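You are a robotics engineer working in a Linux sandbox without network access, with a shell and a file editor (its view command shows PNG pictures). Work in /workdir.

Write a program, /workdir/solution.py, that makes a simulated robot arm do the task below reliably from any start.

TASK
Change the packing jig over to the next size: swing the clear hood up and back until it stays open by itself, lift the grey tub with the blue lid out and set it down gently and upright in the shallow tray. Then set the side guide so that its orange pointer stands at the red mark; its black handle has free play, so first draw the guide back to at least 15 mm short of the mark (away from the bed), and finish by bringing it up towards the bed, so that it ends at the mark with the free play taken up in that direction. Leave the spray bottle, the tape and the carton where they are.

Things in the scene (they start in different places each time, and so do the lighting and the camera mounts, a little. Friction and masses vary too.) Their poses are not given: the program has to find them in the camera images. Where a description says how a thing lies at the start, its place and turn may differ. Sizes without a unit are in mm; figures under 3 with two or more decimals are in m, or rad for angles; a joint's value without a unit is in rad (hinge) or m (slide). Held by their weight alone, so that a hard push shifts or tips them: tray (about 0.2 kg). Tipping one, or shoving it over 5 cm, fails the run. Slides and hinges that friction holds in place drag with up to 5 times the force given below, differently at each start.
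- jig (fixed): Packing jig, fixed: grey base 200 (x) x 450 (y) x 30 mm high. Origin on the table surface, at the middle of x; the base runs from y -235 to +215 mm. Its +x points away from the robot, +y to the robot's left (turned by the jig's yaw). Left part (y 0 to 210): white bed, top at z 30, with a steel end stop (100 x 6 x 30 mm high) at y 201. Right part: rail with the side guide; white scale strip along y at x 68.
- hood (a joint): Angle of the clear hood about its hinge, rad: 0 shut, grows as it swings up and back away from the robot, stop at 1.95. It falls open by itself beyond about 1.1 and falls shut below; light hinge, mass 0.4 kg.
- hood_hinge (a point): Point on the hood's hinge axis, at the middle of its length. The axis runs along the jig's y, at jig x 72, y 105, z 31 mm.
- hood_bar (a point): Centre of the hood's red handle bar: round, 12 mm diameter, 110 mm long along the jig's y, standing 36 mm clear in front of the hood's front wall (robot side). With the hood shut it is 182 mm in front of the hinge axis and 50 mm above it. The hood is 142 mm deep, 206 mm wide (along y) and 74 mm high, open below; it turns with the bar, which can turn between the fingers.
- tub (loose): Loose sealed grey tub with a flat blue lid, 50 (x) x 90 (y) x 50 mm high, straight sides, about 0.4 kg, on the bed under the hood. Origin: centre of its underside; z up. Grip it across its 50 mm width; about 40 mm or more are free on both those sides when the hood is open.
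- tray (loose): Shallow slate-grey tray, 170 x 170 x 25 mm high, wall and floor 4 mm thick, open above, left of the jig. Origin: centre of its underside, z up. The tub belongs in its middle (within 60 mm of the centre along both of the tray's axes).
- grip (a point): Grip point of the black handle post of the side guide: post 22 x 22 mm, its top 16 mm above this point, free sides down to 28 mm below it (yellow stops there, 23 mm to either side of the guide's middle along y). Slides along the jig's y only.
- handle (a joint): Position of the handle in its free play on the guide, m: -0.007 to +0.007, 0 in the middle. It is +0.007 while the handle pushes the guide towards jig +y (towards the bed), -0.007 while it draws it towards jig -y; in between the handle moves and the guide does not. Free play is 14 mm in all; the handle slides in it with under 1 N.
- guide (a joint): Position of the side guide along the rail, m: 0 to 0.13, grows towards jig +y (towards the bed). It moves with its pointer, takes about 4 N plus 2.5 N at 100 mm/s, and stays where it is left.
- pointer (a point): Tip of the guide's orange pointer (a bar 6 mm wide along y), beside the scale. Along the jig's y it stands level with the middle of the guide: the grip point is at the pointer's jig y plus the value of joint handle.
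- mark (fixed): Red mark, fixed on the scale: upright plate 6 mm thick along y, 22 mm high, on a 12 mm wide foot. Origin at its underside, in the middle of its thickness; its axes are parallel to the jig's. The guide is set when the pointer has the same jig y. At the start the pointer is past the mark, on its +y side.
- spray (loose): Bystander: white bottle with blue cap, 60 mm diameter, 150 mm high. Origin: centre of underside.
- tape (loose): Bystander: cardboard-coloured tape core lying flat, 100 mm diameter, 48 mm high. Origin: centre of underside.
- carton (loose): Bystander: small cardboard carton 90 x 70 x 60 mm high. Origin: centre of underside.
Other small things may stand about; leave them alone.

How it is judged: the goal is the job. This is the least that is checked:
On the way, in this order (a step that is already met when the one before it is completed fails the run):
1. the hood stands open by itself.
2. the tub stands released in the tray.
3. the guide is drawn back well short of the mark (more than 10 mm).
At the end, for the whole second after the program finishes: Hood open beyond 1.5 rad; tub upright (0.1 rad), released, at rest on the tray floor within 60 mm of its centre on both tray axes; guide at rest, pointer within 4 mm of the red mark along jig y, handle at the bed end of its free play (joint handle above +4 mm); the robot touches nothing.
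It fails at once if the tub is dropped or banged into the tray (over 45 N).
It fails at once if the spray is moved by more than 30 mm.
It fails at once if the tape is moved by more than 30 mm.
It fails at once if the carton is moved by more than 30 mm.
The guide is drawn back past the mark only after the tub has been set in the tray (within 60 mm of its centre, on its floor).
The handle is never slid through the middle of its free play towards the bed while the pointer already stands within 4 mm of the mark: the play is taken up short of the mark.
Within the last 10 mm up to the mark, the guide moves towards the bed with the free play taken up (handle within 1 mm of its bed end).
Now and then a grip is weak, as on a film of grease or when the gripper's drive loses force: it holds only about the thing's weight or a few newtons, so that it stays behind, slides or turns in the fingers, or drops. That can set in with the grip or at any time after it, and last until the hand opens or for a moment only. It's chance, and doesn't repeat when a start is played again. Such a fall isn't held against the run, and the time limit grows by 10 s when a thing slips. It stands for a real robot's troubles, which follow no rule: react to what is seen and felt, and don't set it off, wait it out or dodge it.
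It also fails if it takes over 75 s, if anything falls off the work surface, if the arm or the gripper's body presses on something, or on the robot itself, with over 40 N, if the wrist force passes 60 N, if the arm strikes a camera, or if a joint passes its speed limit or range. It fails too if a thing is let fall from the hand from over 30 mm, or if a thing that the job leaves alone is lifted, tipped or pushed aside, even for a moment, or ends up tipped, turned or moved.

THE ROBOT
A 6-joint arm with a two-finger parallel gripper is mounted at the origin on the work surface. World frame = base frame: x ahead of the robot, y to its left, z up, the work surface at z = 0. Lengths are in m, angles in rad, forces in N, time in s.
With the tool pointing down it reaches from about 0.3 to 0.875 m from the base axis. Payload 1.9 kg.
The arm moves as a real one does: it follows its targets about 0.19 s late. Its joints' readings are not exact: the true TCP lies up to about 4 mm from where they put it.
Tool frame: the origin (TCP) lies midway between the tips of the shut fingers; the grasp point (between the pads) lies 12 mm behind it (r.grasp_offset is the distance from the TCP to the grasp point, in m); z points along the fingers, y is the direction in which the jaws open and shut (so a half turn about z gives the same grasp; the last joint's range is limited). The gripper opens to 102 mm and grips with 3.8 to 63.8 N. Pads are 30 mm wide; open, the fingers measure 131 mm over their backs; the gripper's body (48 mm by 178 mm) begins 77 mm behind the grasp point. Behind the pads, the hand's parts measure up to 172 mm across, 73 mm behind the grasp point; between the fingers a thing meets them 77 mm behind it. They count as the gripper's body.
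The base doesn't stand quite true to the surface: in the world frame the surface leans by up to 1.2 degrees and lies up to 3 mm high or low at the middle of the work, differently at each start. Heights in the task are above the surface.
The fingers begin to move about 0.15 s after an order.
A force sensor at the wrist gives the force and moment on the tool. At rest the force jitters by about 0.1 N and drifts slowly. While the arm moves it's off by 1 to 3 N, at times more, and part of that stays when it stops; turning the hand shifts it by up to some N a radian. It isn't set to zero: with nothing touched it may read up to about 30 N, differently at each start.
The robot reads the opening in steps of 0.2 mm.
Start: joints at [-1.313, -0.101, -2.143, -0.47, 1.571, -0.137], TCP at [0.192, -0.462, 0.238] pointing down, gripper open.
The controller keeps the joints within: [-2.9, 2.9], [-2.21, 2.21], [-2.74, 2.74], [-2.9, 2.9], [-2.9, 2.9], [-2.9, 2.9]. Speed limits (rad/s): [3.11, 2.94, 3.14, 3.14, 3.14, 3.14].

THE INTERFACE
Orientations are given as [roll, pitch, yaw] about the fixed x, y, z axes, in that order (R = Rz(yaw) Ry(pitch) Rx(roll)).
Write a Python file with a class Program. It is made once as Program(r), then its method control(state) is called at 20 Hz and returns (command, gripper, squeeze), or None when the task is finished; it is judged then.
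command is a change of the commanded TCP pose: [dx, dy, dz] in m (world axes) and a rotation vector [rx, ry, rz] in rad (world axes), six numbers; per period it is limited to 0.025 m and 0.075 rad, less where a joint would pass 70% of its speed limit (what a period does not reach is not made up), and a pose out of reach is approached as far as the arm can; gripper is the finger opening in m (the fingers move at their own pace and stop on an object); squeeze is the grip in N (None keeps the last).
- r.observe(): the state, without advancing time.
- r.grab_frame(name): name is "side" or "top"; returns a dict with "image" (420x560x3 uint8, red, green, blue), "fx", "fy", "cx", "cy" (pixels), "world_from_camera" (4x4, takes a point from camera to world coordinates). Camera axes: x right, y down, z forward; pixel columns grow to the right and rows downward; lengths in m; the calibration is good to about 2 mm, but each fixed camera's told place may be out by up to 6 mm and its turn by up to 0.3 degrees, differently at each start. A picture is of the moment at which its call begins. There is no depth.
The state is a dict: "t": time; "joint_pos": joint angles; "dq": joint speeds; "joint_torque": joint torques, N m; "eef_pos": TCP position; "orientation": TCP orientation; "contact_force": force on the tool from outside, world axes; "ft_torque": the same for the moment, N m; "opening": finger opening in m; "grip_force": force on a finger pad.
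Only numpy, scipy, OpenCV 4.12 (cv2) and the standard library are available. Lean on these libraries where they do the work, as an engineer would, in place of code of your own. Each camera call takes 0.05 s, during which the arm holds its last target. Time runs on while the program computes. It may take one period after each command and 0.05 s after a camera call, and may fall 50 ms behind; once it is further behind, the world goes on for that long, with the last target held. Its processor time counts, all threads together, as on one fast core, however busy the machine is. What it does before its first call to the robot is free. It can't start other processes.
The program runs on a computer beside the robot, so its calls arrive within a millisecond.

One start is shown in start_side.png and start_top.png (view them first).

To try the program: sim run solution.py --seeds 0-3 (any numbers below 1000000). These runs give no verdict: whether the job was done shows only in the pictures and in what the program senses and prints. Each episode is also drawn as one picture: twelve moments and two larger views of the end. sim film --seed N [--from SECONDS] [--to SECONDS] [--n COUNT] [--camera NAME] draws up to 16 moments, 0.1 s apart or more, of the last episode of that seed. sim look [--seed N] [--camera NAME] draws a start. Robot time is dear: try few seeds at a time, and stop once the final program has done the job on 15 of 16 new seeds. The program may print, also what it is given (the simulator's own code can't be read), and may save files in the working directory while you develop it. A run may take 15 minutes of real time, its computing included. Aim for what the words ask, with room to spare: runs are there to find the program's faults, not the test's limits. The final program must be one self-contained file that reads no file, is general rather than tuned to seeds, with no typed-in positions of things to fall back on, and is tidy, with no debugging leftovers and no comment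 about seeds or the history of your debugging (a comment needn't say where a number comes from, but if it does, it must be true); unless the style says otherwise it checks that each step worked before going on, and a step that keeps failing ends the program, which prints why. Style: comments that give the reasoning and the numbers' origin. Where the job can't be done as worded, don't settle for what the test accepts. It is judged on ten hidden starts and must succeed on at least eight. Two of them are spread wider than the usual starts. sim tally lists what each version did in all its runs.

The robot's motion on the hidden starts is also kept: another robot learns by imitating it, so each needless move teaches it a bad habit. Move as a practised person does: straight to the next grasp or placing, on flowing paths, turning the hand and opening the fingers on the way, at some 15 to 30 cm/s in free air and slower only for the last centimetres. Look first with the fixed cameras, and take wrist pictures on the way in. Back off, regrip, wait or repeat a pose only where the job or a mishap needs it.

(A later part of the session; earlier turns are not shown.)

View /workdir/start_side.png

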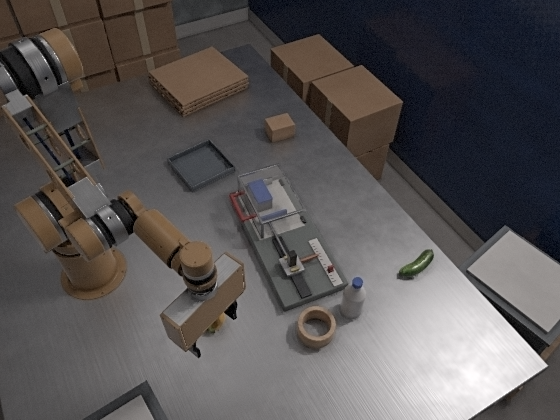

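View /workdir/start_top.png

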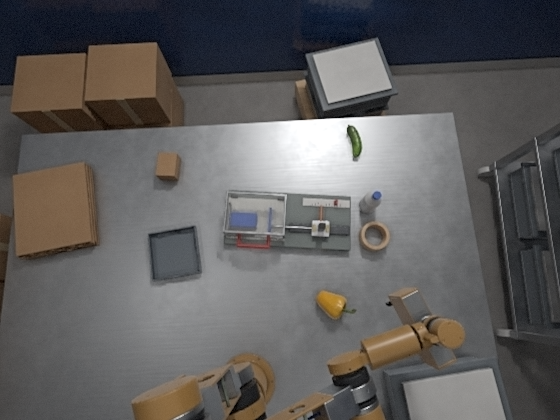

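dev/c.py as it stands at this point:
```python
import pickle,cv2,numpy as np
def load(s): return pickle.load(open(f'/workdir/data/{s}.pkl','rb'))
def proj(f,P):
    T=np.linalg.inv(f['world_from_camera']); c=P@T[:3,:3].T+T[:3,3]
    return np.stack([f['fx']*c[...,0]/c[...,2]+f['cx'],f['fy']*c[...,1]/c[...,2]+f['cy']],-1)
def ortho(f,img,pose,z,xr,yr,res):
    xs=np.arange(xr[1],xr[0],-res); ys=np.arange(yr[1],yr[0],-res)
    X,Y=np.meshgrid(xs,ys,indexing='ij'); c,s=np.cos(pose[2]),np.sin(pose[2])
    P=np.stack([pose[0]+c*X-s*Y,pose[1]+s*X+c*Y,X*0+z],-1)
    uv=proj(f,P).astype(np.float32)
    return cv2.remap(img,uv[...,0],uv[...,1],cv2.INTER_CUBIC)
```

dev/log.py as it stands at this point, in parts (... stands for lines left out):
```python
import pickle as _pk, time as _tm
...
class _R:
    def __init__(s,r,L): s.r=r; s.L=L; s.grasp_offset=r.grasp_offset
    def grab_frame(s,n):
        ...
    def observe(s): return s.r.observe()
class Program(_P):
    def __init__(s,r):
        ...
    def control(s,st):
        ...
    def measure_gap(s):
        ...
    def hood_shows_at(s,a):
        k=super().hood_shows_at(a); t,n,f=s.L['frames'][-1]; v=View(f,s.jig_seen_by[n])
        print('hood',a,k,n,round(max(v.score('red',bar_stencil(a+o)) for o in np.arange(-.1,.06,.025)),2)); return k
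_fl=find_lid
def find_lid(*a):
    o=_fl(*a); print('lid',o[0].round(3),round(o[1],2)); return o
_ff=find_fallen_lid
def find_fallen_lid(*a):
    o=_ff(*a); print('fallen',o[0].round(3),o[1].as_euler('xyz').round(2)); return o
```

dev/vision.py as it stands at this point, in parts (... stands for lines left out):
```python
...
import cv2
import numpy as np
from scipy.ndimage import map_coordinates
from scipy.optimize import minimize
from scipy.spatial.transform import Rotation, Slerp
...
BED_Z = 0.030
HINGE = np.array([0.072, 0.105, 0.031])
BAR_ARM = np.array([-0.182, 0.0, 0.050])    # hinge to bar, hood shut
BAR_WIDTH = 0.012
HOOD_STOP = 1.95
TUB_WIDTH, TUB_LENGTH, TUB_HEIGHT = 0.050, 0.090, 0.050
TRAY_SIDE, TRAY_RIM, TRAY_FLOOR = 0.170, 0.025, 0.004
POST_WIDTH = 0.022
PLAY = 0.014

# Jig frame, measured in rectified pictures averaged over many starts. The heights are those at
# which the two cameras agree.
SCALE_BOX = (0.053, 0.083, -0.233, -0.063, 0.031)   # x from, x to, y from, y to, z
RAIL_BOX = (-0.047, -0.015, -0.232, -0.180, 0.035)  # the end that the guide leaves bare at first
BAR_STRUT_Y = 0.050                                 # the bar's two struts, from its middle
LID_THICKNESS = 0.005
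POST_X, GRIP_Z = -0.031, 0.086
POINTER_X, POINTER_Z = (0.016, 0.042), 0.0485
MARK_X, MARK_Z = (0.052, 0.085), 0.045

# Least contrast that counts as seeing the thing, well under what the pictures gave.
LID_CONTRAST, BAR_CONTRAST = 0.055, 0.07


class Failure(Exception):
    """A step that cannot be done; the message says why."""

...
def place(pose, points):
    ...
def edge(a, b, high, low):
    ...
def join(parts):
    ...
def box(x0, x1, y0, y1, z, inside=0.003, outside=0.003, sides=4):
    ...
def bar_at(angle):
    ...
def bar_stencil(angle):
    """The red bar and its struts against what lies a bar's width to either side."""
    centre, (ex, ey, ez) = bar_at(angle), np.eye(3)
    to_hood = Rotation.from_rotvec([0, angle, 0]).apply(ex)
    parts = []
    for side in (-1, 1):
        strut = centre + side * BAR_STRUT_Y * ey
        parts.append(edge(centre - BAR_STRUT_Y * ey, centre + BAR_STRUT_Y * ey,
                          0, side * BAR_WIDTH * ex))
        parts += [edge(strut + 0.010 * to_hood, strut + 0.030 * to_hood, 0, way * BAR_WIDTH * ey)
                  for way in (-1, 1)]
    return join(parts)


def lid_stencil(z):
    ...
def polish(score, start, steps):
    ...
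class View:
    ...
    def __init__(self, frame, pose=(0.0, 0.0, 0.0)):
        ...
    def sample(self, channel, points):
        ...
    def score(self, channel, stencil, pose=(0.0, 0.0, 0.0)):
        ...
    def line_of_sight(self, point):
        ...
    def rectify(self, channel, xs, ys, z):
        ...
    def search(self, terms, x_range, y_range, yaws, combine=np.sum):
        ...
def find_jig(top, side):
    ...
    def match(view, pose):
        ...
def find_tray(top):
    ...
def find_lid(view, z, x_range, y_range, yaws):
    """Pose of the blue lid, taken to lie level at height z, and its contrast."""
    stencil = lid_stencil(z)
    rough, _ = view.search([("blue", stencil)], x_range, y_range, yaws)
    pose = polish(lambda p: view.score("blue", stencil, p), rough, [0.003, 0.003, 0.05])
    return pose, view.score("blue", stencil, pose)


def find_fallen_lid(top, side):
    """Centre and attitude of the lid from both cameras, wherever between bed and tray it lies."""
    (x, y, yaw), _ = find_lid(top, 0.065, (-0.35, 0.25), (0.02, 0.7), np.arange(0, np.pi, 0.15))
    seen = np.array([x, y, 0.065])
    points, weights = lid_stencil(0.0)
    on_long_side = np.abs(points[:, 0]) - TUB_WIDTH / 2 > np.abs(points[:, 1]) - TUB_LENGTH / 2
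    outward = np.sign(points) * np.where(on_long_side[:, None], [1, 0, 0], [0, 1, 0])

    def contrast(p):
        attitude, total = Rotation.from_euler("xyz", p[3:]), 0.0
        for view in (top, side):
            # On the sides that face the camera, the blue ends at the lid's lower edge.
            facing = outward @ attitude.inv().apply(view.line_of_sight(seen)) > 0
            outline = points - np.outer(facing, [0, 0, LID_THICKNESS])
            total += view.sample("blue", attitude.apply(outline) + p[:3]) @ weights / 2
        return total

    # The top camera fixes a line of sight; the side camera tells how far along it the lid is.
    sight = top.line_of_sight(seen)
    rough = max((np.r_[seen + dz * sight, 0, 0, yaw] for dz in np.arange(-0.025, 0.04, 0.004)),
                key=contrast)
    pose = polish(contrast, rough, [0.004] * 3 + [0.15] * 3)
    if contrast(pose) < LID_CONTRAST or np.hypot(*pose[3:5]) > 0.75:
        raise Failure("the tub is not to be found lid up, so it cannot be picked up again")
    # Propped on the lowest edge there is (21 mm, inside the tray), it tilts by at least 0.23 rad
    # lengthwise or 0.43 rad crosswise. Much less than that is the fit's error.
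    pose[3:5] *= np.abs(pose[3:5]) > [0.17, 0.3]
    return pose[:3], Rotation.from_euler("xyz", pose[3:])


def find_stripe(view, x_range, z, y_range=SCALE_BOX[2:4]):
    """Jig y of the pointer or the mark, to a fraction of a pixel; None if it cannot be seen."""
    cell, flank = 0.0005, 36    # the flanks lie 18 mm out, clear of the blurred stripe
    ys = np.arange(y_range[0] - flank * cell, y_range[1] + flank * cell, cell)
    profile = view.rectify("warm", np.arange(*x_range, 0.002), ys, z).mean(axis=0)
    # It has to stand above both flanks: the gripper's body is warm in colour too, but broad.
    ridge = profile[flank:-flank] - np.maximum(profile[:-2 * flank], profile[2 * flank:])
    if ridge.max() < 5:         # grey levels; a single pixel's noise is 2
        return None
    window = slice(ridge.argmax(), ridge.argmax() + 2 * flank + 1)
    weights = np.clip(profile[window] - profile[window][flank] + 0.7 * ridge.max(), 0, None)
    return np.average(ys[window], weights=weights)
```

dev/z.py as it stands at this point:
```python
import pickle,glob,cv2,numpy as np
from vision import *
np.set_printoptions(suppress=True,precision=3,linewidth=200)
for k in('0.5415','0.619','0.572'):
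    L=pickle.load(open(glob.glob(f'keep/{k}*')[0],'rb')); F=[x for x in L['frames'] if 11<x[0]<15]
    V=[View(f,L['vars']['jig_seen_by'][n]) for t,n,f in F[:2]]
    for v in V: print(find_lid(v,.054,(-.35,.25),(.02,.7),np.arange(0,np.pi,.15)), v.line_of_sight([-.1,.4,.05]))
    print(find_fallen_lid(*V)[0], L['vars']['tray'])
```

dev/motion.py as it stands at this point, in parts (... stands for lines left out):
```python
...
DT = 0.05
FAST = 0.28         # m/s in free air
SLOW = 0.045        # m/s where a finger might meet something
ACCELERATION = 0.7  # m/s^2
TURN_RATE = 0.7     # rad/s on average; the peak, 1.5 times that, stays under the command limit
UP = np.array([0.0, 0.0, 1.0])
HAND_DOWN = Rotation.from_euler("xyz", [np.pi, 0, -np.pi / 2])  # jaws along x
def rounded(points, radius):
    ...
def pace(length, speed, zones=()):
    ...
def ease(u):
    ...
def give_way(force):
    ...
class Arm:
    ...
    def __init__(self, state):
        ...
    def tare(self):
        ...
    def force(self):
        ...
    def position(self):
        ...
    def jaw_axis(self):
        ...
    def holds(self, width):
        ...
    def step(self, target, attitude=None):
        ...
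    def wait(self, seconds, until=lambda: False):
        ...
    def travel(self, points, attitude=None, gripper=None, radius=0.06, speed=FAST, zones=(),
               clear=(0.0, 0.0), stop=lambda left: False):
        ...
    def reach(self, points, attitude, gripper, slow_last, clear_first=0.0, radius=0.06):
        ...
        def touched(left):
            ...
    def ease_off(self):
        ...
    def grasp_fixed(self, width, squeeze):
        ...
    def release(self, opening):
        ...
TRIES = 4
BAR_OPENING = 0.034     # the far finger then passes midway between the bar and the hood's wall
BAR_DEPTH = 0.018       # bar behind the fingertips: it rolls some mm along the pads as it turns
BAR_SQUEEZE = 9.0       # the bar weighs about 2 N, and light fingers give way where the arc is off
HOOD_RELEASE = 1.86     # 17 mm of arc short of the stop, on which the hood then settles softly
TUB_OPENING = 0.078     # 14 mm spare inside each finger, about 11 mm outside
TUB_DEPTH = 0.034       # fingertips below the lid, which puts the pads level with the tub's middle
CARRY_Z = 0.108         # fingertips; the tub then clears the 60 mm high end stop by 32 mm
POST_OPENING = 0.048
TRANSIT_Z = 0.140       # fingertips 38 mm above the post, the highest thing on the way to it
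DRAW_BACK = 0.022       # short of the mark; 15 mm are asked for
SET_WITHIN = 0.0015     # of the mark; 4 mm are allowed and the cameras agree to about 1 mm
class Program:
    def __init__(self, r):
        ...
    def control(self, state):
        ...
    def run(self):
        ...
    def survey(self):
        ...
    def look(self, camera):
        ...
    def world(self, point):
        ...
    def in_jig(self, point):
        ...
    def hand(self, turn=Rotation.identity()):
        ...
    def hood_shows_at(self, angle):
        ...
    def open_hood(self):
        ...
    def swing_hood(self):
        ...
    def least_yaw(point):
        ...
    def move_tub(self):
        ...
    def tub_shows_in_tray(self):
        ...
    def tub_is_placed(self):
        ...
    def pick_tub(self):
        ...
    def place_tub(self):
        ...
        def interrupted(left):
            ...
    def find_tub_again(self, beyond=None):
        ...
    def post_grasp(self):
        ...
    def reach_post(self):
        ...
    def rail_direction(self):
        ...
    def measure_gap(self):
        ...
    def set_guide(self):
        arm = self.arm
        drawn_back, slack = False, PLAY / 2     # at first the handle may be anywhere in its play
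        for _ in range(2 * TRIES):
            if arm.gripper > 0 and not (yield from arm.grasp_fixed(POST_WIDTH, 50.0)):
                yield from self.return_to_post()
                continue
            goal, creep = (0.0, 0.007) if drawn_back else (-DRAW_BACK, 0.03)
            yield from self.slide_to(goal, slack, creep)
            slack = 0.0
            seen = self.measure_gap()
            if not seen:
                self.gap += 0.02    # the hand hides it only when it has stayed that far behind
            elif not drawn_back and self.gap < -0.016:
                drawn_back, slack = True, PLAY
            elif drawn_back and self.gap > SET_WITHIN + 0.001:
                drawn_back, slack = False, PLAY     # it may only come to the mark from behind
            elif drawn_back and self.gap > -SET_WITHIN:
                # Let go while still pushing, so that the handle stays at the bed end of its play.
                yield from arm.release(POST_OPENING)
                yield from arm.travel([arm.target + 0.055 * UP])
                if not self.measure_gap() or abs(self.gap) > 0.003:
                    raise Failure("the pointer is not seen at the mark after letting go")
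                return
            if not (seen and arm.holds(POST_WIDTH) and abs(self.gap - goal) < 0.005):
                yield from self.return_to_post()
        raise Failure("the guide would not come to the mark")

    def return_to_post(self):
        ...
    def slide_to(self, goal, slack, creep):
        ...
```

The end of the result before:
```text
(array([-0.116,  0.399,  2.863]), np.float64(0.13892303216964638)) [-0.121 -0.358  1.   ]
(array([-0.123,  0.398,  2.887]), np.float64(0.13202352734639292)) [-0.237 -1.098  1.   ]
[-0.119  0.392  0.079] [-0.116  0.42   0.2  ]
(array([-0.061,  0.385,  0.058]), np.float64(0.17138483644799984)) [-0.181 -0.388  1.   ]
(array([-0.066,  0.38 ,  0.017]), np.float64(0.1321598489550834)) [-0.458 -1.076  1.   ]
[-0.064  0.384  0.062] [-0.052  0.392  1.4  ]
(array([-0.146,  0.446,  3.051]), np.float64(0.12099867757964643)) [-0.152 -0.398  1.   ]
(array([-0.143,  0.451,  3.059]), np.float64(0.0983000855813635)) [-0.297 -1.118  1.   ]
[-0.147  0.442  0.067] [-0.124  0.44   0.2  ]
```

```bash
cd /workdir; python3 - <<'E'
s=open('dev/vision.py').read()
i=s.index("def find_fallen_lid"); j=s.index("def find_stripe")
s=s[:i]+'''def find_fallen_lid(top, side):
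    """Centre and attitude of the lid from both cameras, wherever between bed and tray it lies."""
    z = 0.065   # midway between its heights on the table and on the bed
    (x, y, yaw), _ = find_lid(top, z, (-0.35, 0.25), (0.02, 0.7), np.arange(0, np.pi, 0.15))
    in_side, _ = find_lid(side, z, (x - 0.09, x + 0.09), (y - 0.1, y + 0.1), [yaw])
    sights = [view.line_of_sight([x, y, z]) for view in (top, side)]
    points, weights = lid_stencil(0.0)
    on_long_side = np.abs(points[:, 0]) - TUB_WIDTH / 2 > np.abs(points[:, 1]) - TUB_LENGTH / 2
    outward = np.sign(points) * np.where(on_long_side[:, None], [1, 0, 0], [0, 1, 0])

    def contrast(p):
        """p: the lid's three angles, then its x and y at height z for each camera."""
        attitude, total = Rotation.from_euler("xyz", p[:3]), 0.0
        for view, sight, centre in zip((top, side), sights, (p[3:5], p[5:])):
            # On the sides that face the camera, the blue ends at the lid's lower edge.
            facing = outward @ attitude.inv().apply(sight) > 0
            outline = points - np.outer(facing, [0, 0, LID_THICKNESS])
            total += view.sample("blue", attitude.apply(outline) + [*centre, z]) @ weights / 2
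        return total

    p = polish(contrast, np.r_[0, 0, yaw, x, y, in_side[:2]], [0.15] * 3 + [0.003] * 4)
    if contrast(p) < LID_CONTRAST or np.hypot(*p[:2]) > 0.75:
        raise Failure("the tub is not to be found lid up, so it cannot be picked up again")
    # Its height is where the two lines of sight pass closest.
    spread = (sights[0] - sights[1])[:2]
    height = z + (p[5:] - p[3:5]) @ spread / (spread @ spread)
    # Propped on the lowest edge there is (21 mm, inside the tray), it tilts by at least 0.23 rad
    # lengthwise or 0.43 rad crosswise. Less than that is the fit's error, and then it stands
    # on the jig, or else in the tray or on the table (4 mm apart).
    p[:2] *= np.abs(p[:2]) > [0.2, 0.3]
    if not p[:2].any():
        height = TUB_HEIGHT + (BED_Z if height > z + 0.002 else TRAY_FLOOR / 2)
    return np.r_[p[3:5], z] + (height - z) * sights[0], Rotation.from_euler("xyz", p[:3])


'''+s[j:]
open('dev/vision.py','w').write(s)
E
cat > dev/z.py <<'E'
import pickle,glob,cv2,numpy as np,time
from vision import *
from c import load
np.set_printoptions(suppress=True,precision=3,linewidth=200)
src=open('dev/vision.py').read().replace("    p[:2] *= np.abs","    print('raw',round(height,3),p[:3],round(contrast(p),2),end=' ')\n    p[:2] *= np.abs"); N={}; exec(src,N)
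for k in glob.glob('keep/*')+glob.glob('logs/0.5159*'):
    L=pickle.load(open(k,'rb')); F=[x for x in L['frames'] if 11<x[0]<15]
    V=[View(f,L['vars']['jig_seen_by'][n]) for t,n,f in F[:2]]
    t=time.time();print(N['find_fallen_lid'](*V)[0],time.time()-t)
for s in range(0,30,3):
    d=load(s); V=[View(d[n][0]) for n in('top','side')]; V[0].pose,V[1].pose=find_jig(*V)
    try: print(N['find_fallen_lid'](*V)[0])
    except Exception as e: print(e)
E
python3 dev/z.py
python3 - <<'E'
s=open('/workdir/dev/inj.py').read()
s=s[:s.index('PLANS={')]+'''PLANS={.54:[('place_tub',25,.054,3)], .62:[('place_tub',9,.054,3)], .572:[('place_tub',23,.054,3)]}
'''
open('/workdir/dev/inj.py','w').write(s)
E
cat dev/vision.py dev/motion.py dev/log.py dev/inj.py > dev/try_inj.py; sim run dev/try_inj.py --seeds 0-2
```

```text
raw 0.054 [ 0.005 -0.061  2.886] 0.14 [-0.115  0.401  0.052] 0.11586189270019531
raw 0.066 [-0.026  0.139  3.04 ] 0.11 [-0.146  0.449  0.052] 0.10602188110351562
raw 0.049 [-0.02  -0.119  0.04 ] 0.16 [-0.06   0.387  0.052] 0.10653305053710938
raw 0.082 [-0.04   0.032  3.111] 0.17 [-0.015  0.146  0.08 ] 0.099609375
raw 0.08 [-0.02   0.116  3.055] 0.11 [-0.01   0.146  0.08 ]
raw 0.078 [-0.035  0.188  3.135] 0.08 [-0.005  0.142  0.08 ]
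raw 0.082 [ 0.003 -0.09   0.046] 0.07 [-0.008  0.142  0.08 ]
raw 0.077 [0.03  0.132 3.063] 0.1 [-0.021  0.144  0.08 ]
raw 0.079 [ 0.019 -0.165 -0.006] 0.11 [-0.005  0.144  0.08 ]
raw 0.081 [ 0.043 -0.117  0.058] 0.11 [-0.013  0.145  0.08 ]
raw 0.085 [-0.011 -0.187  0.018] 0.09 [-0.012  0.142  0.08 ]
raw 0.074 [-0.005 -0.047  0.011] 0.07 [-0.002  0.148  0.08 ]
raw 0.085 [-0.014  0.172  3.115] 0.08 [-0.008  0.143  0.08 ]
raw 0.08 [-0.036  0.071  3.08 ] 0.12 [-0.013  0.146  0.08 ]
seed 0: ran (25.63 s, 0.28 s of it while the program computed)
  peaks (forces smoothed over 0.04 s; joint_speed as a share of its limit): {'wrist_N': 21.39, 'joint_speed': 0.34}
  printed:
    lid [-0.01   0.146 -0.089] 0.12
    lid [-0.013  0.144 -0.084] 0.09
    hood 1.95 True side 0.18
    The tub has slipped from the fingers; looking for it.
    lid [-0.113  0.387  2.621] 0.14
    lid [-0.119  0.378  2.589] 0.14
    fallen [-0.111  0.393  0.052] [0.  0.  2.6]
    lid [-0.112  0.39   2.632] 0.14
    TOP gap 0.7 start mark 0.7
    0.0 reach F2 o34-102 z67 | 3.8 grasp_fixed F3 o12-34 z64 | 4.1 swing_hood F22 o12-13 z180 | 6.8 release F5 o12-18 z179 | 7.1 reach F2 o28-78 z52 | 9.5 pick_tub F2 o50-78 z47 | 9.9 place_tub F6 o47-54 z110 | 11.5 ease_off F1 o35-35 z107 | 11.6 find_tub_again F3 o1-78 z203 | 13.1 reach F2 o48-78 z80 | 17.0 grasp_fixed F18 o22-48 z76 | 17.4 slide_to F24 o22-22 z76 | 20.8 release F11 o22-28 z75 | 21.1 set_guide F2 o39-48 z106 | 21.6  F3 o48-48 z251 | 
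    gaps [26.4, -23.2, -18.4, 0.4, 0.6] touch corr [-0. -0. -0.] lid-tray [  4. -30.]
    final gap 0.5
    log 0.5415_-0.1224
seed 1: ran (31.93 s, 0.28 s of it while the program computed)
  peaks (forces smoothed over 0.04 s; joint_speed as a share of its limit): {'wrist_N': 20.51, 'joint_speed': 0.34}
  printed:
    lid [-0.011  0.141  0.02 ] 0.12
    lid [-0.012  0.138 -0.011] 0.09
    hood 1.95 True side 0.14
    The tub has slipped from the fingers; looking for it.
    lid [-0.01   0.16   0.081] 0.23
    lid [-0.003  0.169 -0.042] 0.13
    fallen [-0.017  0.153  0.093] [0.52 0.   0.07]
    lid [-0.047  0.386  0.163] 0.16
    TOP gap 0.6 start mark 0.6
    0.0 reach F2 o34-102 z68 | 4.2 grasp_fixed F19 o12-34 z66 | 4.7 swing_hood F15 o12-12 z180 | 7.4 release F3 o12-18 z178 | 7.6 reach F2 o28-78 z51 | 10.1 pick_tub F2 o50-78 z47 | 10.4 place_tub F5 o47-54 z109 | 11.3 ease_off F1 o35-35 z110 | 11.3 find_tub_again F3 o1-78 z201 | 12.8 reach F2 o78-78 z67 | 15.6 pick_tub F1 o53-78 z64 | 16.0 place_tub F4 o53-53 z22 | 19.3 ease_off F7 o53-53 z21 | 19.3 release F9 o52-59 z21 | 19.6 reach F1 o48-78 z80 | 23.1 grasp_fixed F12 o22-48 z76 | 23.5 slide_to F24 o22-22 z75 | 27.0 release F10 o22-28 z75 | 27.3 set_guide F1 o40-48 z106 | 27.8  F3 o48-48 z250 | 
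    gaps [37.6, -23.2, -18.3, -0.2, 0.1] touch corr [ 4.   0.4 -0. ] lid-tray [ 5. -6.]
    final gap 0.0
    log 0.6191_0.0120
seed 2: stopped at 16.90 s: the force at the wrist passed 60 N (16.9 s, 0.35 s of it while the program computed)
  peaks (forces smoothed over 0.04 s; joint_speed as a share of its limit): {'wrist_N': 61.92, 'joint_speed': 0.52}
  printed:
    lid [-0.016  0.142 -0.069] 0.11
    lid [-0.015  0.145 -0.07 ] 0.06
    hood 1.95 True side 0.13
    The tub has slipped from the fingers; looking for it.
    lid [-0.015  0.078  1.627] 0.06
    lid [-0.016  0.065  1.572] 0.09
    fallen [-0.011  0.076  0.061] [ 0.   -0.53  1.58]
seed 0 drawn, picture: /workdir/pics/film_57_0.png
seed 1 drawn, picture: /workdir/pics/film_57_1.png
seed 2 drawn, picture: /workdir/pics/film_57_2.png
3 run
```

```bash
cd /workdir; sim film --seed 2 --from 11.3 --to 13.5 --n 12 --camera side
```

View /workdir/pics/film_57_2.png

```text
picture: /workdir/pics/part_1_2.png
```

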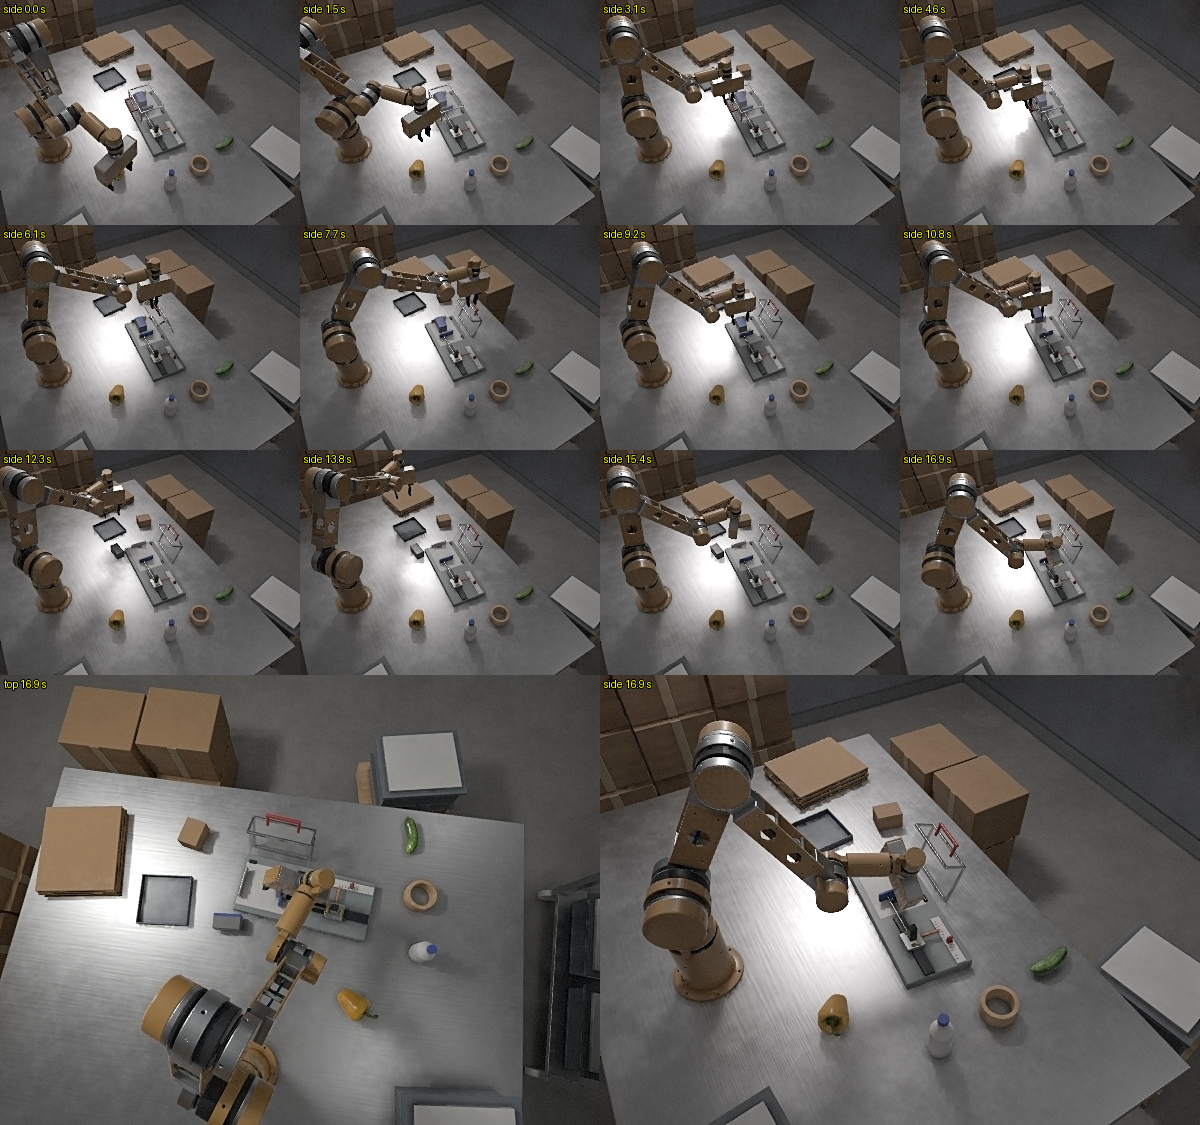

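```bash
cd /workdir; python3 - <<'E'
def rep(a,b):
    global s
    assert s.count(a)==1,a
    s=s.replace(a,b)
s=open('dev/vision.py').read()
rep('''    if contrast(p) < LID_CONTRAST or np.hypot(*p[:2]) > 0.75:
''','''    # Blue all over, or it is only the guide's fence, the bottle's cap or a toppled lid's edge.
    spots = [[dx, dy, 0] for dx in (-0.014, 0.014) for dy in (-0.03, 0.0, 0.03)]
    blue = top.sample("blue", Rotation.from_euler("xyz", p[:3]).apply(spots) + [*p[3:5], z])
    if blue.min() < 0.2 or contrast(p) < LID_CONTRAST or np.hypot(*p[:2]) > 0.75:
''')
rep("# Least contrast that counts as seeing the thing, well under what the pictures gave.","# Least contrast that counts as seeing the thing: between what the pictures gave without it\n# (up to 0.045 for the lid, 0 for the bar) and with it (from 0.07 and 0.11).")
open('dev/vision.py','w').write(s)
s=open('dev/motion.py').read()
rep('''after letting go")
''','''after letting go")
                print(f"Done: the pointer stands {1000 * self.gap:+.1f} mm from the mark.")
''')
open('dev/motion.py','w').write(s)
E
sed -i 's/round(contrast(p),2),end/round(contrast(p),2),blue.min(),end/; s/for s in range(0,30,3)/for s in ()/' dev/z.py; python3 dev/z.py
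cat dev/vision.py dev/motion.py > solution.py; awk 'length>100' solution.py; python3 -m pyflakes solution.py; sed -n '/^# Motion/,$p' solution.py
```

```text
raw 0.054 [ 0.005 -0.061  2.886] 0.14 0.4822841 [-0.115  0.401  0.052] 0.10426211357116699
raw 0.066 [-0.026  0.139  3.04 ] 0.11 0.26462534 [-0.146  0.449  0.052] 0.09351730346679688
raw 0.049 [-0.02  -0.119  0.04 ] 0.16 0.5779105 [-0.06   0.387  0.052] 0.09884381294250488
raw 0.082 [-0.04   0.032  3.111] 0.17 0.49993736 [-0.015  0.146  0.08 ] 0.09728646278381348
solution.py:80:22: local variable 'ez' is assigned to but never used
solution.py:587:9: local variable 'arm' is assigned to but never used
# Motion. Every action is a generator that yields one command per control period.
# ---------------------------------------------------------------------------------------------

DT = 0.05
FAST = 0.28         # m/s in free air
SLOW = 0.045        # m/s where a finger might meet something
ACCELERATION = 0.7  # m/s^2
TURN_RATE = 0.7     # rad/s on average; the peak, 1.5 times that, stays under the command limit
UP = np.array([0.0, 0.0, 1.0])
HAND_DOWN = Rotation.from_euler("xyz", [np.pi, 0, -np.pi / 2])  # jaws along x


def rounded(points, radius):
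    """The path through points, finely sampled, with its corners cut by parabolas."""
    path, u = [points[0]], np.linspace(0, 1, 20)[:, None]
    for i in range(1, len(points) - 1):
        corner, ends = points[i], []
        for j in (i - 1, i + 1):
            leg = points[j] - corner
            share = 1.0 if j in (0, len(points) - 1) else 0.5   # inner legs serve two corners
            ends.append(corner + leg * min(share, radius / (np.linalg.norm(leg) + 1e-9)))
        path += list((1 - u) ** 2 * ends[0] + 2 * u * (1 - u) * corner + u ** 2 * ends[1])
    return np.array(path + [points[-1]])


def pace(length, speed, zones=()):
    """Distance covered after each period, from rest to rest.

    Each of zones is (stretch, limit): a speed limit that holds over the path's last stretch.
    """
    done, v = 0.0, 0.0
    while done < length:
        left = length - done
        limits = [np.sqrt(limit ** 2 + 2 * ACCELERATION * max(left - stretch - v * DT, 0.0))
                  for stretch, limit in zones]
        v = min(v + ACCELERATION * DT, speed, np.sqrt(2 * ACCELERATION * left), *limits)
        done = min(done + v * DT, length)
        yield done


def ease(u):
    u = np.clip(u, 0, 1)
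    return u * u * (3 - 2 * u)


def give_way(force):
    """One period's step with a force that a fixed guide puts on the hand.

    The arm measured about 10 N/mm stiff and answers 0.2 s late, so 0.3 mm/s per N is as fast
    as it can yield without swinging. The first 3 N may be the sensor's own error.
    """
    size = np.linalg.norm(force)
    return force / (size + 1e-9) * min(0.0003 * DT * max(size - 3, 0), 0.001)


class Arm:
    """Keeps the commanded pose, and moves it along smooth paths."""

    def __init__(self, state):
        self.state = state
        self.target = self.position
        self.attitude = Rotation.from_euler("xyz", state["orientation"])
        self.gripper, self.squeeze = state["opening"], None
        self.tare()

    def tare(self):
        self.zero = np.array(self.state["contact_force"])

    @property
    def force(self):
        return self.state["contact_force"] - self.zero

    @property
    def position(self):
        return np.array(self.state["eef_pos"])

    @property
    def jaw_axis(self):
        return self.attitude.apply([0, 1, 0])

    def holds(self, width):
        """Shutting fingers stay apart only while the thing is between them."""
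        return self.state["opening"] > width - 0.008

    def step(self, target, attitude=None):
        attitude = self.attitude if attitude is None else attitude
        command = np.r_[target - self.target, (attitude * self.attitude.inv()).as_rotvec()]
        self.target, self.attitude = np.array(target), attitude
        yield command, self.gripper, self.squeeze

    def wait(self, seconds, until=lambda: False):
        for _ in range(round(seconds / DT)):
            if until():
                return True
            yield from self.step(self.target)
        return until()

    def travel(self, points, attitude=None, gripper=None, radius=0.06, speed=FAST, zones=(),
               clear=(0.0, 0.0), stop=lambda left: False):
        """Flow through points; False if stop(distance left) cut that short.

        The hand turns and the fingers change on the way, but not over the first clear[0] and
        the last clear[1] of it.
        """
        path = rounded([self.target, *points], radius)
        along = np.r_[0, np.cumsum(np.linalg.norm(np.diff(path, axis=0), axis=1))]
        goal = self.attitude if attitude is None else attitude
        turn = Slerp([0, 1], Rotation.concatenate([self.attitude, goal]))
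        turn_length = max(along[-1] - sum(clear), 0.3 * along[-1], 1e-6)
        turn_start = min(clear[0], along[-1] - turn_length)
        angle = (goal * self.attitude.inv()).magnitude()
        speed = min(speed, TURN_RATE * turn_length / (angle + 1e-9))
        for s in pace(along[-1], speed, zones):
            if stop(along[-1] - s):
                return False
            if gripper is not None and s >= turn_start:
                self.gripper = gripper
            yield from self.step(np.array([np.interp(s, along, axis) for axis in path.T]),
                                 turn(ease((s - turn_start) / turn_length)))
        return True

    def reach(self, points, attitude, gripper, slow_last, clear_first=0.0, radius=0.06):
        """Travel to a grasp. Should a finger meet something, sidestep it and go on."""
        def touched(left):
            if left > slow_last:
                self.tare()     # the sensor wanders while the arm moves
            return np.linalg.norm(self.force) > 9

        for _ in range(4):
            if (yield from self.travel(points, attitude, gripper, radius, zones=[(slow_last, SLOW)],
                                       clear=(clear_first, slow_last + 0.02), stop=touched)):
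                # The arm lags by 0.19 s and the fingers by 0.15 s, so little waiting is needed.
                if not (yield from self.wait(0.1, lambda: touched(0.0))):
                    return
            # The fingers taper, so the push they get points away from what they have met.
            aside = 0.005 * self.jaw_axis * np.copysign(1, self.force @ self.jaw_axis)
            backed = self.position + attitude.apply([0, 0, -0.008]) + aside
            yield from self.ease_off()
            yield from self.travel([backed])
            yield from self.wait(0.25)
            self.tare()
            points, slow_last = [points[-1] + aside], 1.0
        raise Failure("the fingers keep landing on something on the way to a grasp")

    def ease_off(self):
        """Put the target back to where the arm is, so that it stops pressing on."""
        back = self.position - self.target
        yield from self.step(self.target + back * min(1, 0.024 / (np.linalg.norm(back) + 1e-9)))

    def grasp_fixed(self, width, squeeze):
        """Close on a thing that cannot shift to the fingers' middle, so that the hand has to.

        With one finger on it, its centre lies half the spare opening to that finger's side.
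        The fingers close lightly until both touch.
        """
        self.tare()
        self.gripper, self.squeeze = 0.0, 8.0
        for _ in range(50):
            spare = self.state["opening"] - width
            if spare < 0.0015:
                break
            push, shift = self.force @ self.jaw_axis, 0.0
            if abs(push) > 4:
                centre = self.position + np.sign(push) * spare / 2 * self.jaw_axis
                shift = np.clip((centre - self.target) @ self.jaw_axis, -0.002, 0.002)
            yield from self.step(self.target + shift * self.jaw_axis)
        self.squeeze = squeeze
        yield from self.wait(0.05)
        return self.holds(width)

    def release(self, opening):
        self.gripper = opening
        if not (yield from self.wait(1.5, lambda: self.state["opening"] > opening - 0.012)):
            raise Failure("the fingers do not open")


# ---------------------------------------------------------------------------------------------
# The job.
# ---------------------------------------------------------------------------------------------

TRIES = 4

BAR_OPENING = 0.034     # the far finger then passes midway between the bar and the hood's wall
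BAR_DEPTH = 0.018       # bar behind the fingertips: it rolls some mm along the pads as it turns
BAR_SQUEEZE = 9.0       # the bar weighs about 2 N, and light fingers give way where the arc is off
HOOD_RELEASE = 1.86     # 17 mm of arc short of the stop, on which the hood then settles softly

TUB_OPENING = 0.078     # 14 mm spare inside each finger, about 11 mm outside
TUB_DEPTH = 0.034       # fingertips below the lid, which puts the pads level with the tub's middle
CARRY_Z = 0.108         # fingertips; the tub then clears the 60 mm high end stop by 32 mm

POST_OPENING = 0.048
TRANSIT_Z = 0.140       # fingertips 38 mm above the post, the highest thing on the way to it
DRAW_BACK = 0.022       # short of the mark; 15 mm are asked for
SET_WITHIN = 0.0015     # of the mark; 4 mm are allowed and the cameras agree to about 1 mm


class Program:
    def __init__(self, r):
        self.r = r
        self.arm = None
        self.job = self.run()

    def control(self, state):
        if self.arm is None:
            self.arm = Arm(state)
        self.arm.state = state
        try:
            return next(self.job, None)
        except Failure as reason:
            print(f"Stopped: {reason}.")
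            return None

    def run(self):
        self.survey()
        yield from self.open_hood()
        yield from self.move_tub()
        yield from self.set_guide()

    # ----- Looking -----

    def survey(self):
        """Find everything before moving, while the arm hides nothing from either camera."""
        top, side = (View(self.r.grab_frame(name)) for name in ("top", "side"))
        top.pose, side.pose = find_jig(top, side)
        self.jig_seen_by = {"top": top.pose, "side": side.pose}
        # The top camera counts for a little more: the table's height hardly affects it.
        self.jig = 0.55 * top.pose + 0.45 * side.pose
        self.tray = find_tray(top)

        lid_z = BED_Z + TUB_HEIGHT
        # Glare on the hood can wash the lid out for one camera, so the better sight is taken.
        (x, y, yaw), contrast = max(
            (find_lid(view, lid_z, (-0.1, 0.1), (0.04, 0.25), np.arange(-0.4, 0.41, 0.1))
             for view in (top, side)), key=lambda found: found[1])
        if contrast < LID_CONTRAST:
            raise Failure("the tub is not to be seen under the hood")
        self.lid, self.tub_attitude = np.array([x, y, lid_z]), Rotation.from_euler("z", yaw)

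        pointer, side_pointer = (find_stripe(v, POINTER_X, POINTER_Z) for v in (top, side))
        self.mark, side_mark = (find_stripe(v, MARK_X, MARK_Z) for v in (top, side))
        if None in (pointer, side_pointer, self.mark):
            raise Failure("the pointer or the mark is not to be seen")
        self.gap = pointer - self.mark
        # Only the side camera sees the pointer while the hand is on the guide. Where it should
        # end up there follows from the top camera's gap, and from its own sight of the mark
        # unless that disagrees (glare, or something standing in front).
        self.side_mark = side_pointer - self.gap
        if side_mark is not None and abs(side_mark - self.side_mark) < 0.003:
            self.side_mark = (self.side_mark + side_mark) / 2
        self.side_sight = side.line_of_sight([POINTER_X[0], self.mark, POINTER_Z])

    def look(self, camera):
        return View(self.r.grab_frame(camera), self.jig_seen_by[camera])

    def world(self, point):
        return place(self.jig, point)

    def in_jig(self, point):
        return place((0, 0, -self.jig[2]), point - [*self.jig[:2], 0])

    def hand(self, turn=Rotation.identity()):
        """Hand down with the jaws along the jig's x, then turned within the jig's frame."""
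        return Rotation.from_euler("z", self.jig[2]) * turn * HAND_DOWN

    # ----- The hood -----

    def hood_shows_at(self, angle):
        """Whether either camera sees the bar within 0.1 rad of that hood angle."""
        stencils = [bar_stencil(angle + off) for off in np.arange(-0.1, 0.06, 0.025)]
        return any(view.score("red", stencil) > BAR_CONTRAST
                   for view in map(self.look, ("side", "top")) for stencil in stencils)

    def open_hood(self):
        arm = self.arm
        for _ in range(TRIES):
            bar = self.world(bar_at(0.0))
            # The way in from the start stays above the 150 mm bottle.
            over = np.r_[bar[:2], np.clip(arm.target[2], bar[2] + 0.05, 0.19)]
            yield from arm.reach([over, bar - BAR_DEPTH * UP], self.hand(), BAR_OPENING, 0.033)
            if (yield from arm.grasp_fixed(BAR_WIDTH, BAR_SQUEEZE)):
                self.jig[:2] += (arm.target - bar)[:2]      # touch knows better than the cameras
                if (yield from self.swing_hood()):
                    yield from arm.release(BAR_OPENING)
                    if self.hood_shows_at(HOOD_STOP):
                        return
            print("The bar has slipped from the fingers; watching which way the hood falls.")
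            yield from arm.travel([arm.target + 0.05 * UP], gripper=BAR_OPENING)
            for _ in range(8):      # near its balance it takes a while to make up its mind
                yield from arm.wait(0.15)
                if self.hood_shows_at(HOOD_STOP):
                    return
                if self.hood_shows_at(0.0):
                    break
        raise Failure("the hood would not stay open")

    def swing_hood(self):
        """Lead the bar round the hinge, letting it turn in the fingers. False if it is lost."""
        arm, hinge, radius = self.arm, self.world(HINGE), np.linalg.norm(BAR_ARM)
        # Where the arc ends near the limit of reach, the fingers point outwards to gain some.
        lean = np.clip(4 * (np.hypot(*self.world(bar_at(HOOD_RELEASE))[:2]) - 0.81), 0, 0.45)
        extra = 0.0
        for s in pace(radius * HOOD_RELEASE, 0.16, [(0.01, SLOW)]):
            if not arm.holds(BAR_WIDTH):
                return False
            angle = s / radius
            outward = (self.world(bar_at(angle)) - hinge) / radius
            extra += give_way(outward * (arm.force @ outward)) @ outward
            attitude = self.hand(Rotation.from_euler("y", -lean * ease(angle - 0.8)))
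            # Over the first radian the bar rolls down the near pad, at up to its 6 mm radius per
            # radian; the hand allows for most of that.
            depth = BAR_DEPTH - 0.004 * min(angle, 1.0)
            yield from arm.step(hinge + (radius + extra) * outward
                                + attitude.apply([0, 0, depth]), attitude)
        yield from arm.wait(0.1)
        return True

    # ----- The tub -----

    @staticmethod
    def least_yaw(point):
        """The hand's least yaw at a world point that leaves the last joint 0.2 rad of range."""
        return np.arctan2(point[1], point[0]) - 1.25

    def move_tub(self):
        """Ends with the tub seen in the tray and the open fingers round the guide's post."""
        arm = self.arm
        for _ in range(TRIES):
            if not self.tub_is_placed():
                if (yield from self.pick_tub()) and (yield from self.place_tub()):
                    self.lid = np.r_[self.tray[:2], TRAY_FLOOR + TUB_HEIGHT]
                    self.tub_attitude = Rotation.identity()
                else:
                    print("The tub has slipped from the fingers; looking for it.")
                    yield from self.find_tub_again()
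            if self.tub_is_placed():
                yield from self.reach_post()
                if self.tub_shows_in_tray():    # only now is the arm out of the cameras' way
                    return
                print("The tub is not seen in the middle of the tray; looking for it.")
                yield from self.find_tub_again(beyond=self.tray[1])
        raise Failure("the tub would not go into the tray")

    def tub_shows_in_tray(self):
        x, y = self.tray[:2]
        for view in map(self.look, ("top", "side")):
            pose, contrast = find_lid(view, TRAY_FLOOR + TUB_HEIGHT, (x - 0.11, x + 0.11),
                                      (y - 0.11, y + 0.11), np.arange(0, np.pi, 0.2))
            if contrast > LID_CONTRAST:
                self.lid[:2] = pose[:2]
                return self.tub_is_placed()
        return False

    def tub_is_placed(self):
        """Level, on the tray's floor, and well inside the 60 mm allowed."""
        offset = place((0, 0, -self.tray[2]), self.lid - [*self.tray[:2], TRAY_FLOOR + TUB_HEIGHT])
        level = self.tub_attitude.apply(UP)[2] > 0.999
        return level and np.abs(offset[:2]).max() < 0.045 and abs(offset[2]) < 0.01

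    def pick_tub(self):
        arm = self.arm
        normal = self.tub_attitude.apply(UP)
        grasp = self.world(self.lid - TUB_DEPTH * normal)
        # Of the two equal grasps, take the one that the last joint can reach.
        yaw = self.tub_attitude.as_euler("xyz")[2] + self.jig[2]
        half_turns = np.ceil((self.least_yaw(grasp) - yaw) / np.pi)
        attitude = self.hand(self.tub_attitude * Rotation.from_euler("z", half_turns * np.pi))
        # First out along the fingers, off the bar; then high enough to clear the open hood.
        out = arm.target + arm.attitude.apply([0, 0, -0.05 * (arm.target[2] < 0.2)])
        over = self.world(self.lid + (0.19 - self.lid[2]) * normal)
        yield from arm.reach([out, over, grasp], attitude, TUB_OPENING, 0.038, clear_first=0.04,
                             radius=0.08)
        arm.tare()
        arm.gripper, arm.squeeze = 0.0, 30.0
        yield from arm.wait(1.0, lambda: arm.state["grip_force"] > 20 or not arm.holds(TUB_WIDTH))
        yield from arm.wait(0.05)
        return arm.holds(TUB_WIDTH)

    def place_tub(self):
        """Carry the tub over and lower it until the tray bears it. False if it is lost."""
        arm = self.arm
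        rest = self.world([*self.tray[:2], TRAY_FLOOR + TUB_HEIGHT - TUB_DEPTH])
        yaw = max((arm.attitude * HAND_DOWN.inv()).as_euler("xyz")[2], self.least_yaw(rest))
        # The table's lean and the arm's error leave the floor's height open by about 10 mm.
        doubt = 0.011
        bottom = rest - doubt * UP

        def interrupted(left):
            if left < 0.1:
                # Enough for the 4 N tub, and it slides in the fingers rather than be rammed.
                arm.squeeze = 12.0
            landed = left < 0.06 and arm.force[2] > 4
            return landed or not arm.holds(TUB_WIDTH) or np.linalg.norm(arm.force) > 20

        # Should the tub drop now, the fingers shut over its lid, so they come down to that height
        # slowly: landing on something at 33 mm/s measured 36 N.
        zones = [(TUB_DEPTH + 2 * doubt, 0.035), (2 * doubt, 0.018)]
        for height in (CARRY_Z, CARRY_Z + 0.03):    # higher if, hanging low, it has caught
            yield from arm.travel(
                [np.r_[arm.target[:2], height], np.r_[rest[:2], height], bottom],
                Rotation.from_euler("z", yaw) * HAND_DOWN, radius=0.035, speed=0.24, zones=zones,
                clear=(0.05, 0.06), stop=interrupted)
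            yield from arm.ease_off()
            if not arm.holds(TUB_WIDTH):
                return False
            if np.linalg.norm((arm.position - rest)[:2]) < 0.02:
                break
        else:
            raise Failure("the way to the tray is blocked")

        if arm.position[2] > rest[2] + doubt:
            # It has slid or turned in the fingers. Held loosely, it settles flat as they go down.
            arm.squeeze = 4.0
            yield from arm.travel([rest + 0.005 * UP], speed=0.03,
                                  stop=lambda left: arm.force[2] > 20)
            yield from arm.ease_off()
        yield from arm.release(TUB_OPENING)
        return True

    def find_tub_again(self, beyond=None):
        """Rise to the left of where the tub may lie, so that both cameras see past the arm."""
        arm = self.arm
        arm.gripper = TUB_OPENING
        here = self.in_jig(arm.position)
        y = max(here[1] if beyond is None else beyond, self.lid[1]) + 0.2
        aside = self.world([here[0], min(y, self.tray[1] + 0.17), 0.2])
        yaw = max(self.jig[2], self.least_yaw(aside))
        yield from arm.travel([np.r_[arm.target[:2], 0.2], aside],
                              Rotation.from_euler("z", yaw) * HAND_DOWN, clear=(0.05, 0.0))
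        yield from arm.wait(0.25)
        self.lid, self.tub_attitude = find_fallen_lid(self.look("top"), self.look("side"))

    # ----- The guide -----

    def post_grasp(self):
        """Hand pose on the post. Its jaws close along x, which keeps the body off the bottle."""
        # If the side camera looks down steeply, lean away so that the body leaves the pointer
        # in view: at a slope of 0.65 its edge shows 50 mm from the post.
        lean = np.clip(0.65 + self.side_sight[1], 0, 0.35)
        attitude = self.hand(Rotation.from_euler("x", -lean))
        grip = self.world([POST_X, self.mark + self.gap, GRIP_Z])
        return grip + attitude.apply([0, 0, self.r.grasp_offset]), attitude

    def reach_post(self):
        arm = self.arm
        grasp, attitude = self.post_grasp()
        yield from arm.reach([np.r_[arm.target[:2], max(TRANSIT_Z, arm.target[2])],
                              np.r_[grasp[:2], TRANSIT_Z], grasp],
                             attitude, POST_OPENING, 0.033, clear_first=0.07, radius=0.04)

    def rail_direction(self):
        return place((0, 0, self.jig[2]), [0, 1, 0])

    def measure_gap(self):
        """Update how far the pointer is past the mark; False if it cannot be seen."""
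        expected = self.side_mark + self.gap
        pointer = find_stripe(self.look("side"), POINTER_X, POINTER_Z,
                              (expected - 0.05, expected + 0.05))
        if pointer is not None:
            self.gap = pointer - self.side_mark
        return pointer is not None

    def set_guide(self):
        arm = self.arm
        drawn_back, slack = False, PLAY / 2     # at first the handle may be anywhere in its play
        for _ in range(2 * TRIES):
            if arm.gripper > 0 and not (yield from arm.grasp_fixed(POST_WIDTH, 50.0)):
                yield from self.return_to_post()
                continue
            goal, creep = (0.0, 0.007) if drawn_back else (-DRAW_BACK, 0.03)
            yield from self.slide_to(goal, slack, creep)
            slack = 0.0
            seen = self.measure_gap()
            if not seen:
                self.gap += 0.02    # the hand hides it only when it has stayed that far behind
            elif not drawn_back and self.gap < -0.016:
                drawn_back, slack = True, PLAY
            elif drawn_back and self.gap > SET_WITHIN + 0.001:
                drawn_back, slack = False, PLAY     # it may only come to the mark from behind
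            elif drawn_back and self.gap > -SET_WITHIN:
                # Let go while still pushing, so that the handle stays at the bed end of its play.
                yield from arm.release(POST_OPENING)
                yield from arm.travel([arm.target + 0.055 * UP])
                if not self.measure_gap() or abs(self.gap) > 0.003:
                    raise Failure("the pointer is not seen at the mark after letting go")
                print(f"Done: the pointer stands {1000 * self.gap:+.1f} mm from the mark.")
                return
            if not (seen and arm.holds(POST_WIDTH) and abs(self.gap - goal) < 0.005):
                yield from self.return_to_post()
        raise Failure("the guide would not come to the mark")

    def return_to_post(self):
        """Open, and go back along the rail to where the post has stayed."""
        print("The guide has not followed the hand; taking hold again.")
        arm, rail = self.arm, self.rail_direction()
        yield from arm.release(POST_OPENING)
        for _ in range(2):      # the hand may have hidden the pointer from the first look
            way = (self.post_grasp()[0] - arm.target) @ rail
            if abs(way) > 0.005:
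                yield from arm.travel([arm.target + way * rail], speed=0.1)
                yield from arm.wait(0.2)
            self.measure_gap()

    def slide_to(self, goal, slack, creep):
        """Bring the pointer to goal (past the mark), taking up slack first and ending at creep.

        The drag bends the arm by millimetres, so it is the hand's measured place that is
        steered. Once the play is surely taken up, one picture ties the pointer to the hand.
        """
        arm, way = self.arm, np.sign(goal - self.gap)
        ahead = way * self.rail_direction()
        start, speed, tied = arm.position, 0.0, False
        distance = abs(goal - self.gap) + slack
        for _ in range(round(6 / DT)):
            moved = (arm.position - start) @ ahead
            if not arm.holds(POST_WIDTH):
                self.gap -= way * 0.026     # half a pad and half the post: it has left the fingers
                break
            self.gap = goal - way * min(distance - moved, way * (goal - self.gap))
            if not tied and moved > PLAY + 0.004:
                tied = True
                if self.measure_gap():
                    distance = moved + way * (goal - self.gap)
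            # The hand runs on for about 0.15 s. The guide drags with 30 N at most at 80 mm/s, so
            # much more than that is an end stop.
            drag = arm.force @ ahead
            if distance - moved < 0.15 * creep or drag < -38:
                break
            # Closing in at 1.8 /s is slow enough for the arm's lag not to carry it past the goal.
            speed = min(speed + 0.4 * DT, 0.08, max(1.8 * (distance - moved), creep))
            yield from arm.step(arm.target + speed * DT * ahead
                                + give_way(arm.force - drag * ahead))
        yield from arm.wait(0.2)
```

```bash
cd /workdir; python3 - <<'E'
def rep(a,b):
    global s
    assert s.count(a)==1,a
    s=s.replace(a,b)
s=open('dev/vision.py').read()
rep("centre, (ex, ey, ez) = bar_at(angle), np.eye(3)","centre, (ex, ey) = bar_at(angle), np.eye(3)[:2]")
rep("blue.min() < 0.2","blue.min() < 0.16")
rep("LID_THICKNESS = 0.005\n","")
rep("MARK_X, MARK_Z = (0.052, 0.085), 0.045\n","MARK_X, MARK_Z = (0.052, 0.085), 0.045\nLID_THICKNESS = 0.005                               # the value at which a flat lid fits as level\n")
rep("between what the pictures gave without it\n# (up to 0.045 for the lid, 0 for the bar) and with it (from 0.07 and 0.11).","between what the pictures gave without it\n# (up to 0.045 for the lid, 0 for the bar) and, in the better view, with it (from 0.07 and 0.11).")
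open('dev/vision.py','w').write(s)
s=open('dev/motion.py').read()
rep('''        """Ends with the tub seen in the tray and the open fingers round the guide's post."""
        arm = self.arm
''','''        """Ends with the tub seen in the tray and the open fingers round the guide's post."""
''')
rep('''lambda: arm.state["grip_force"] > 20 or not arm.holds(TUB_WIDTH))''','''lambda: arm.state["opening"] < TUB_WIDTH + 0.007)''')
rep('''so 0.3 mm/s per N is as fast
    as it can yield without swinging. The''','''so it yields at only 0.3 mm/s
    per N, or it would swing. The''')
rep("the bar weighs about 2 N, and light fingers give way where the arc is off","the bar takes about 2 N to lift; light fingers yield where the arc is off")
rep("which puts the pads level with the tub's middle","which puts the pads at about the tub's middle")
rep("cut that short","cut that short")
open('dev/motion.py','w').write(s)
E
cat > dev/z.py <<'E'
from vision import *
from c import load
o=View.search;C=[]
def s_(s,*a,**k):
    r=o(s,*a,**k);C.append(r[1]);return r
View.search=s_
for s in range(30):
    d=load(s); V=[View(d[n][0]) for n in('top','side')]; V[0].pose,V[1].pose=find_jig(*V); find_tray(V[0]); [find_lid(v,.08,(-.1,.1),(.04,.25),np.arange(-.4,.41,.1)) for v in V]
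print(np.reshape(C,(30,4)).min(0))
E
python3 dev/z.py
cat > dev/inj2.py <<'E'

_Q=Program
class Program(_Q):
    def survey(s):
        super().survey(); b=.012 if s.jig[1]<-.15 and s.jig[0]>.545 else (-.014 if s.jig[1]>-.15 else -.011); print('bias',b); s.jig[0]+=b
E
(cat dev/vision.py; sed 's/\[:2\]) - 0.81)/[:2]) - 0.65)/' dev/motion.py; cat dev/log.py dev/inj2.py) > dev/try_inj.py; for s in 22 29 26; do sim run dev/try_inj.py --seeds $s; done
```

```text
[0.09139353 0.28973404 0.05479364 0.02650591]
seed 22: ran (23.62 s, 0.32 s of it while the program computed)
  peaks (forces smoothed over 0.04 s; joint_speed as a share of its limit): {'wrist_N': 26.53, 'joint_speed': 0.3}
  printed:
    lid [-0.02   0.146 -0.053] 0.12
    lid [-0.022  0.143 -0.077] 0.07
    bias 0.012
    hood 1.95 True top 0.1
    lid [-0.095  0.462  3.048] 0.15
    Done: the pointer stands +0.9 mm from the mark.
    0.0 reach F2 o34-102 z69 | 3.6 grasp_fixed F21 o13-34 z62 | 4.2 swing_hood F14 o12-12 z179 | 6.9 release F7 o12-18 z178 | 7.1 reach F2 o28-78 z52 | 9.6 pick_tub F2 o50-78 z47 | 10.0 place_tub F6 o50-50 z28 | 13.5 ease_off F12 o50-50 z27 | 13.5 release F20 o50-57 z27 | 13.8 reach F2 o48-78 z80 | 17.5 grasp_fixed F4 o22-48 z75 | 17.9 slide_to F29 o22-22 z76 | 21.3 release F13 o22-28 z75 | 21.6 set_guide F1 o40-48 z106 | 22.1  F1 o48-48 z115 | 
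    gaps [16.5, -22.3, -17.2, 0.8, 0.9] touch corr [ 3.1 -0.4  0. ] lid-tray [-3. -6.]
    final gap 1.0
    log 0.5646_-0.1903
seed 22 drawn, picture: /workdir/pics/film_58_22.png
1 run
seed 29: stopped at 5.24 s: the force at the wrist passed 60 N (5.24 s, 0.28 s of it while the program computed)
  peaks (forces smoothed over 0.04 s; joint_speed as a share of its limit): {'wrist_N': 64.44, 'joint_speed': 0.33}
  printed:
    lid [-0.021  0.143 -0.003] 0.1
    lid [-0.022  0.136  0.006] 0.03
    bias -0.014
seed 29 drawn, picture: /workdir/pics/film_59_29.png
1 run
seed 26: ran (24.78 s, 0.33 s of it while the program computed)
  peaks (forces smoothed over 0.04 s; joint_speed as a share of its limit): {'wrist_N': 21.96, 'joint_speed': 0.33}
  printed:
    lid [-0.01   0.143 -0.02 ] 0.1
    lid [-0.012  0.139 -0.023] 0.08
    bias -0.011
    hood 1.95 True side 0.24
    lid [-0.086  0.439  3.103] 0.15
    Done: the pointer stands +1.8 mm from the mark.
    0.0 reach F8 o34-102 z71 | 3.3 ease_off F9 o34-34 z69 | 3.4 reach F15 o34-34 z67 | 4.3 grasp_fixed F18 o12-34 z65 | 4.9 swing_hood F24 o12-13 z180 | 7.6 release F7 o12-18 z178 | 7.8 reach F2 o28-78 z51 | 10.3 pick_tub F4 o50-78 z47 | 10.6 place_tub F5 o50-50 z20 | 14.5 ease_off F9 o50-50 z19 | 14.5 release F19 o50-56 z19 | 14.8 reach F2 o48-78 z80 | 18.4 grasp_fixed F3 o22-48 z76 | 18.8 slide_to F16 o22-22 z76 | 22.5 release F5 o22-28 z76 | 22.8 set_guide F1 o40-48 z107 | 23.3  F1 o48-48 z115 | 
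    gaps [49.8, -24.2, -18.6, 0.6, 1.8] touch corr [2.7 0.7 0. ] lid-tray [ 2. -5.]
    final gap 1.8
    log 0.5185_-0.2203
seed 26 drawn, picture: /workdir/pics/film_60_26.png
1 run
```

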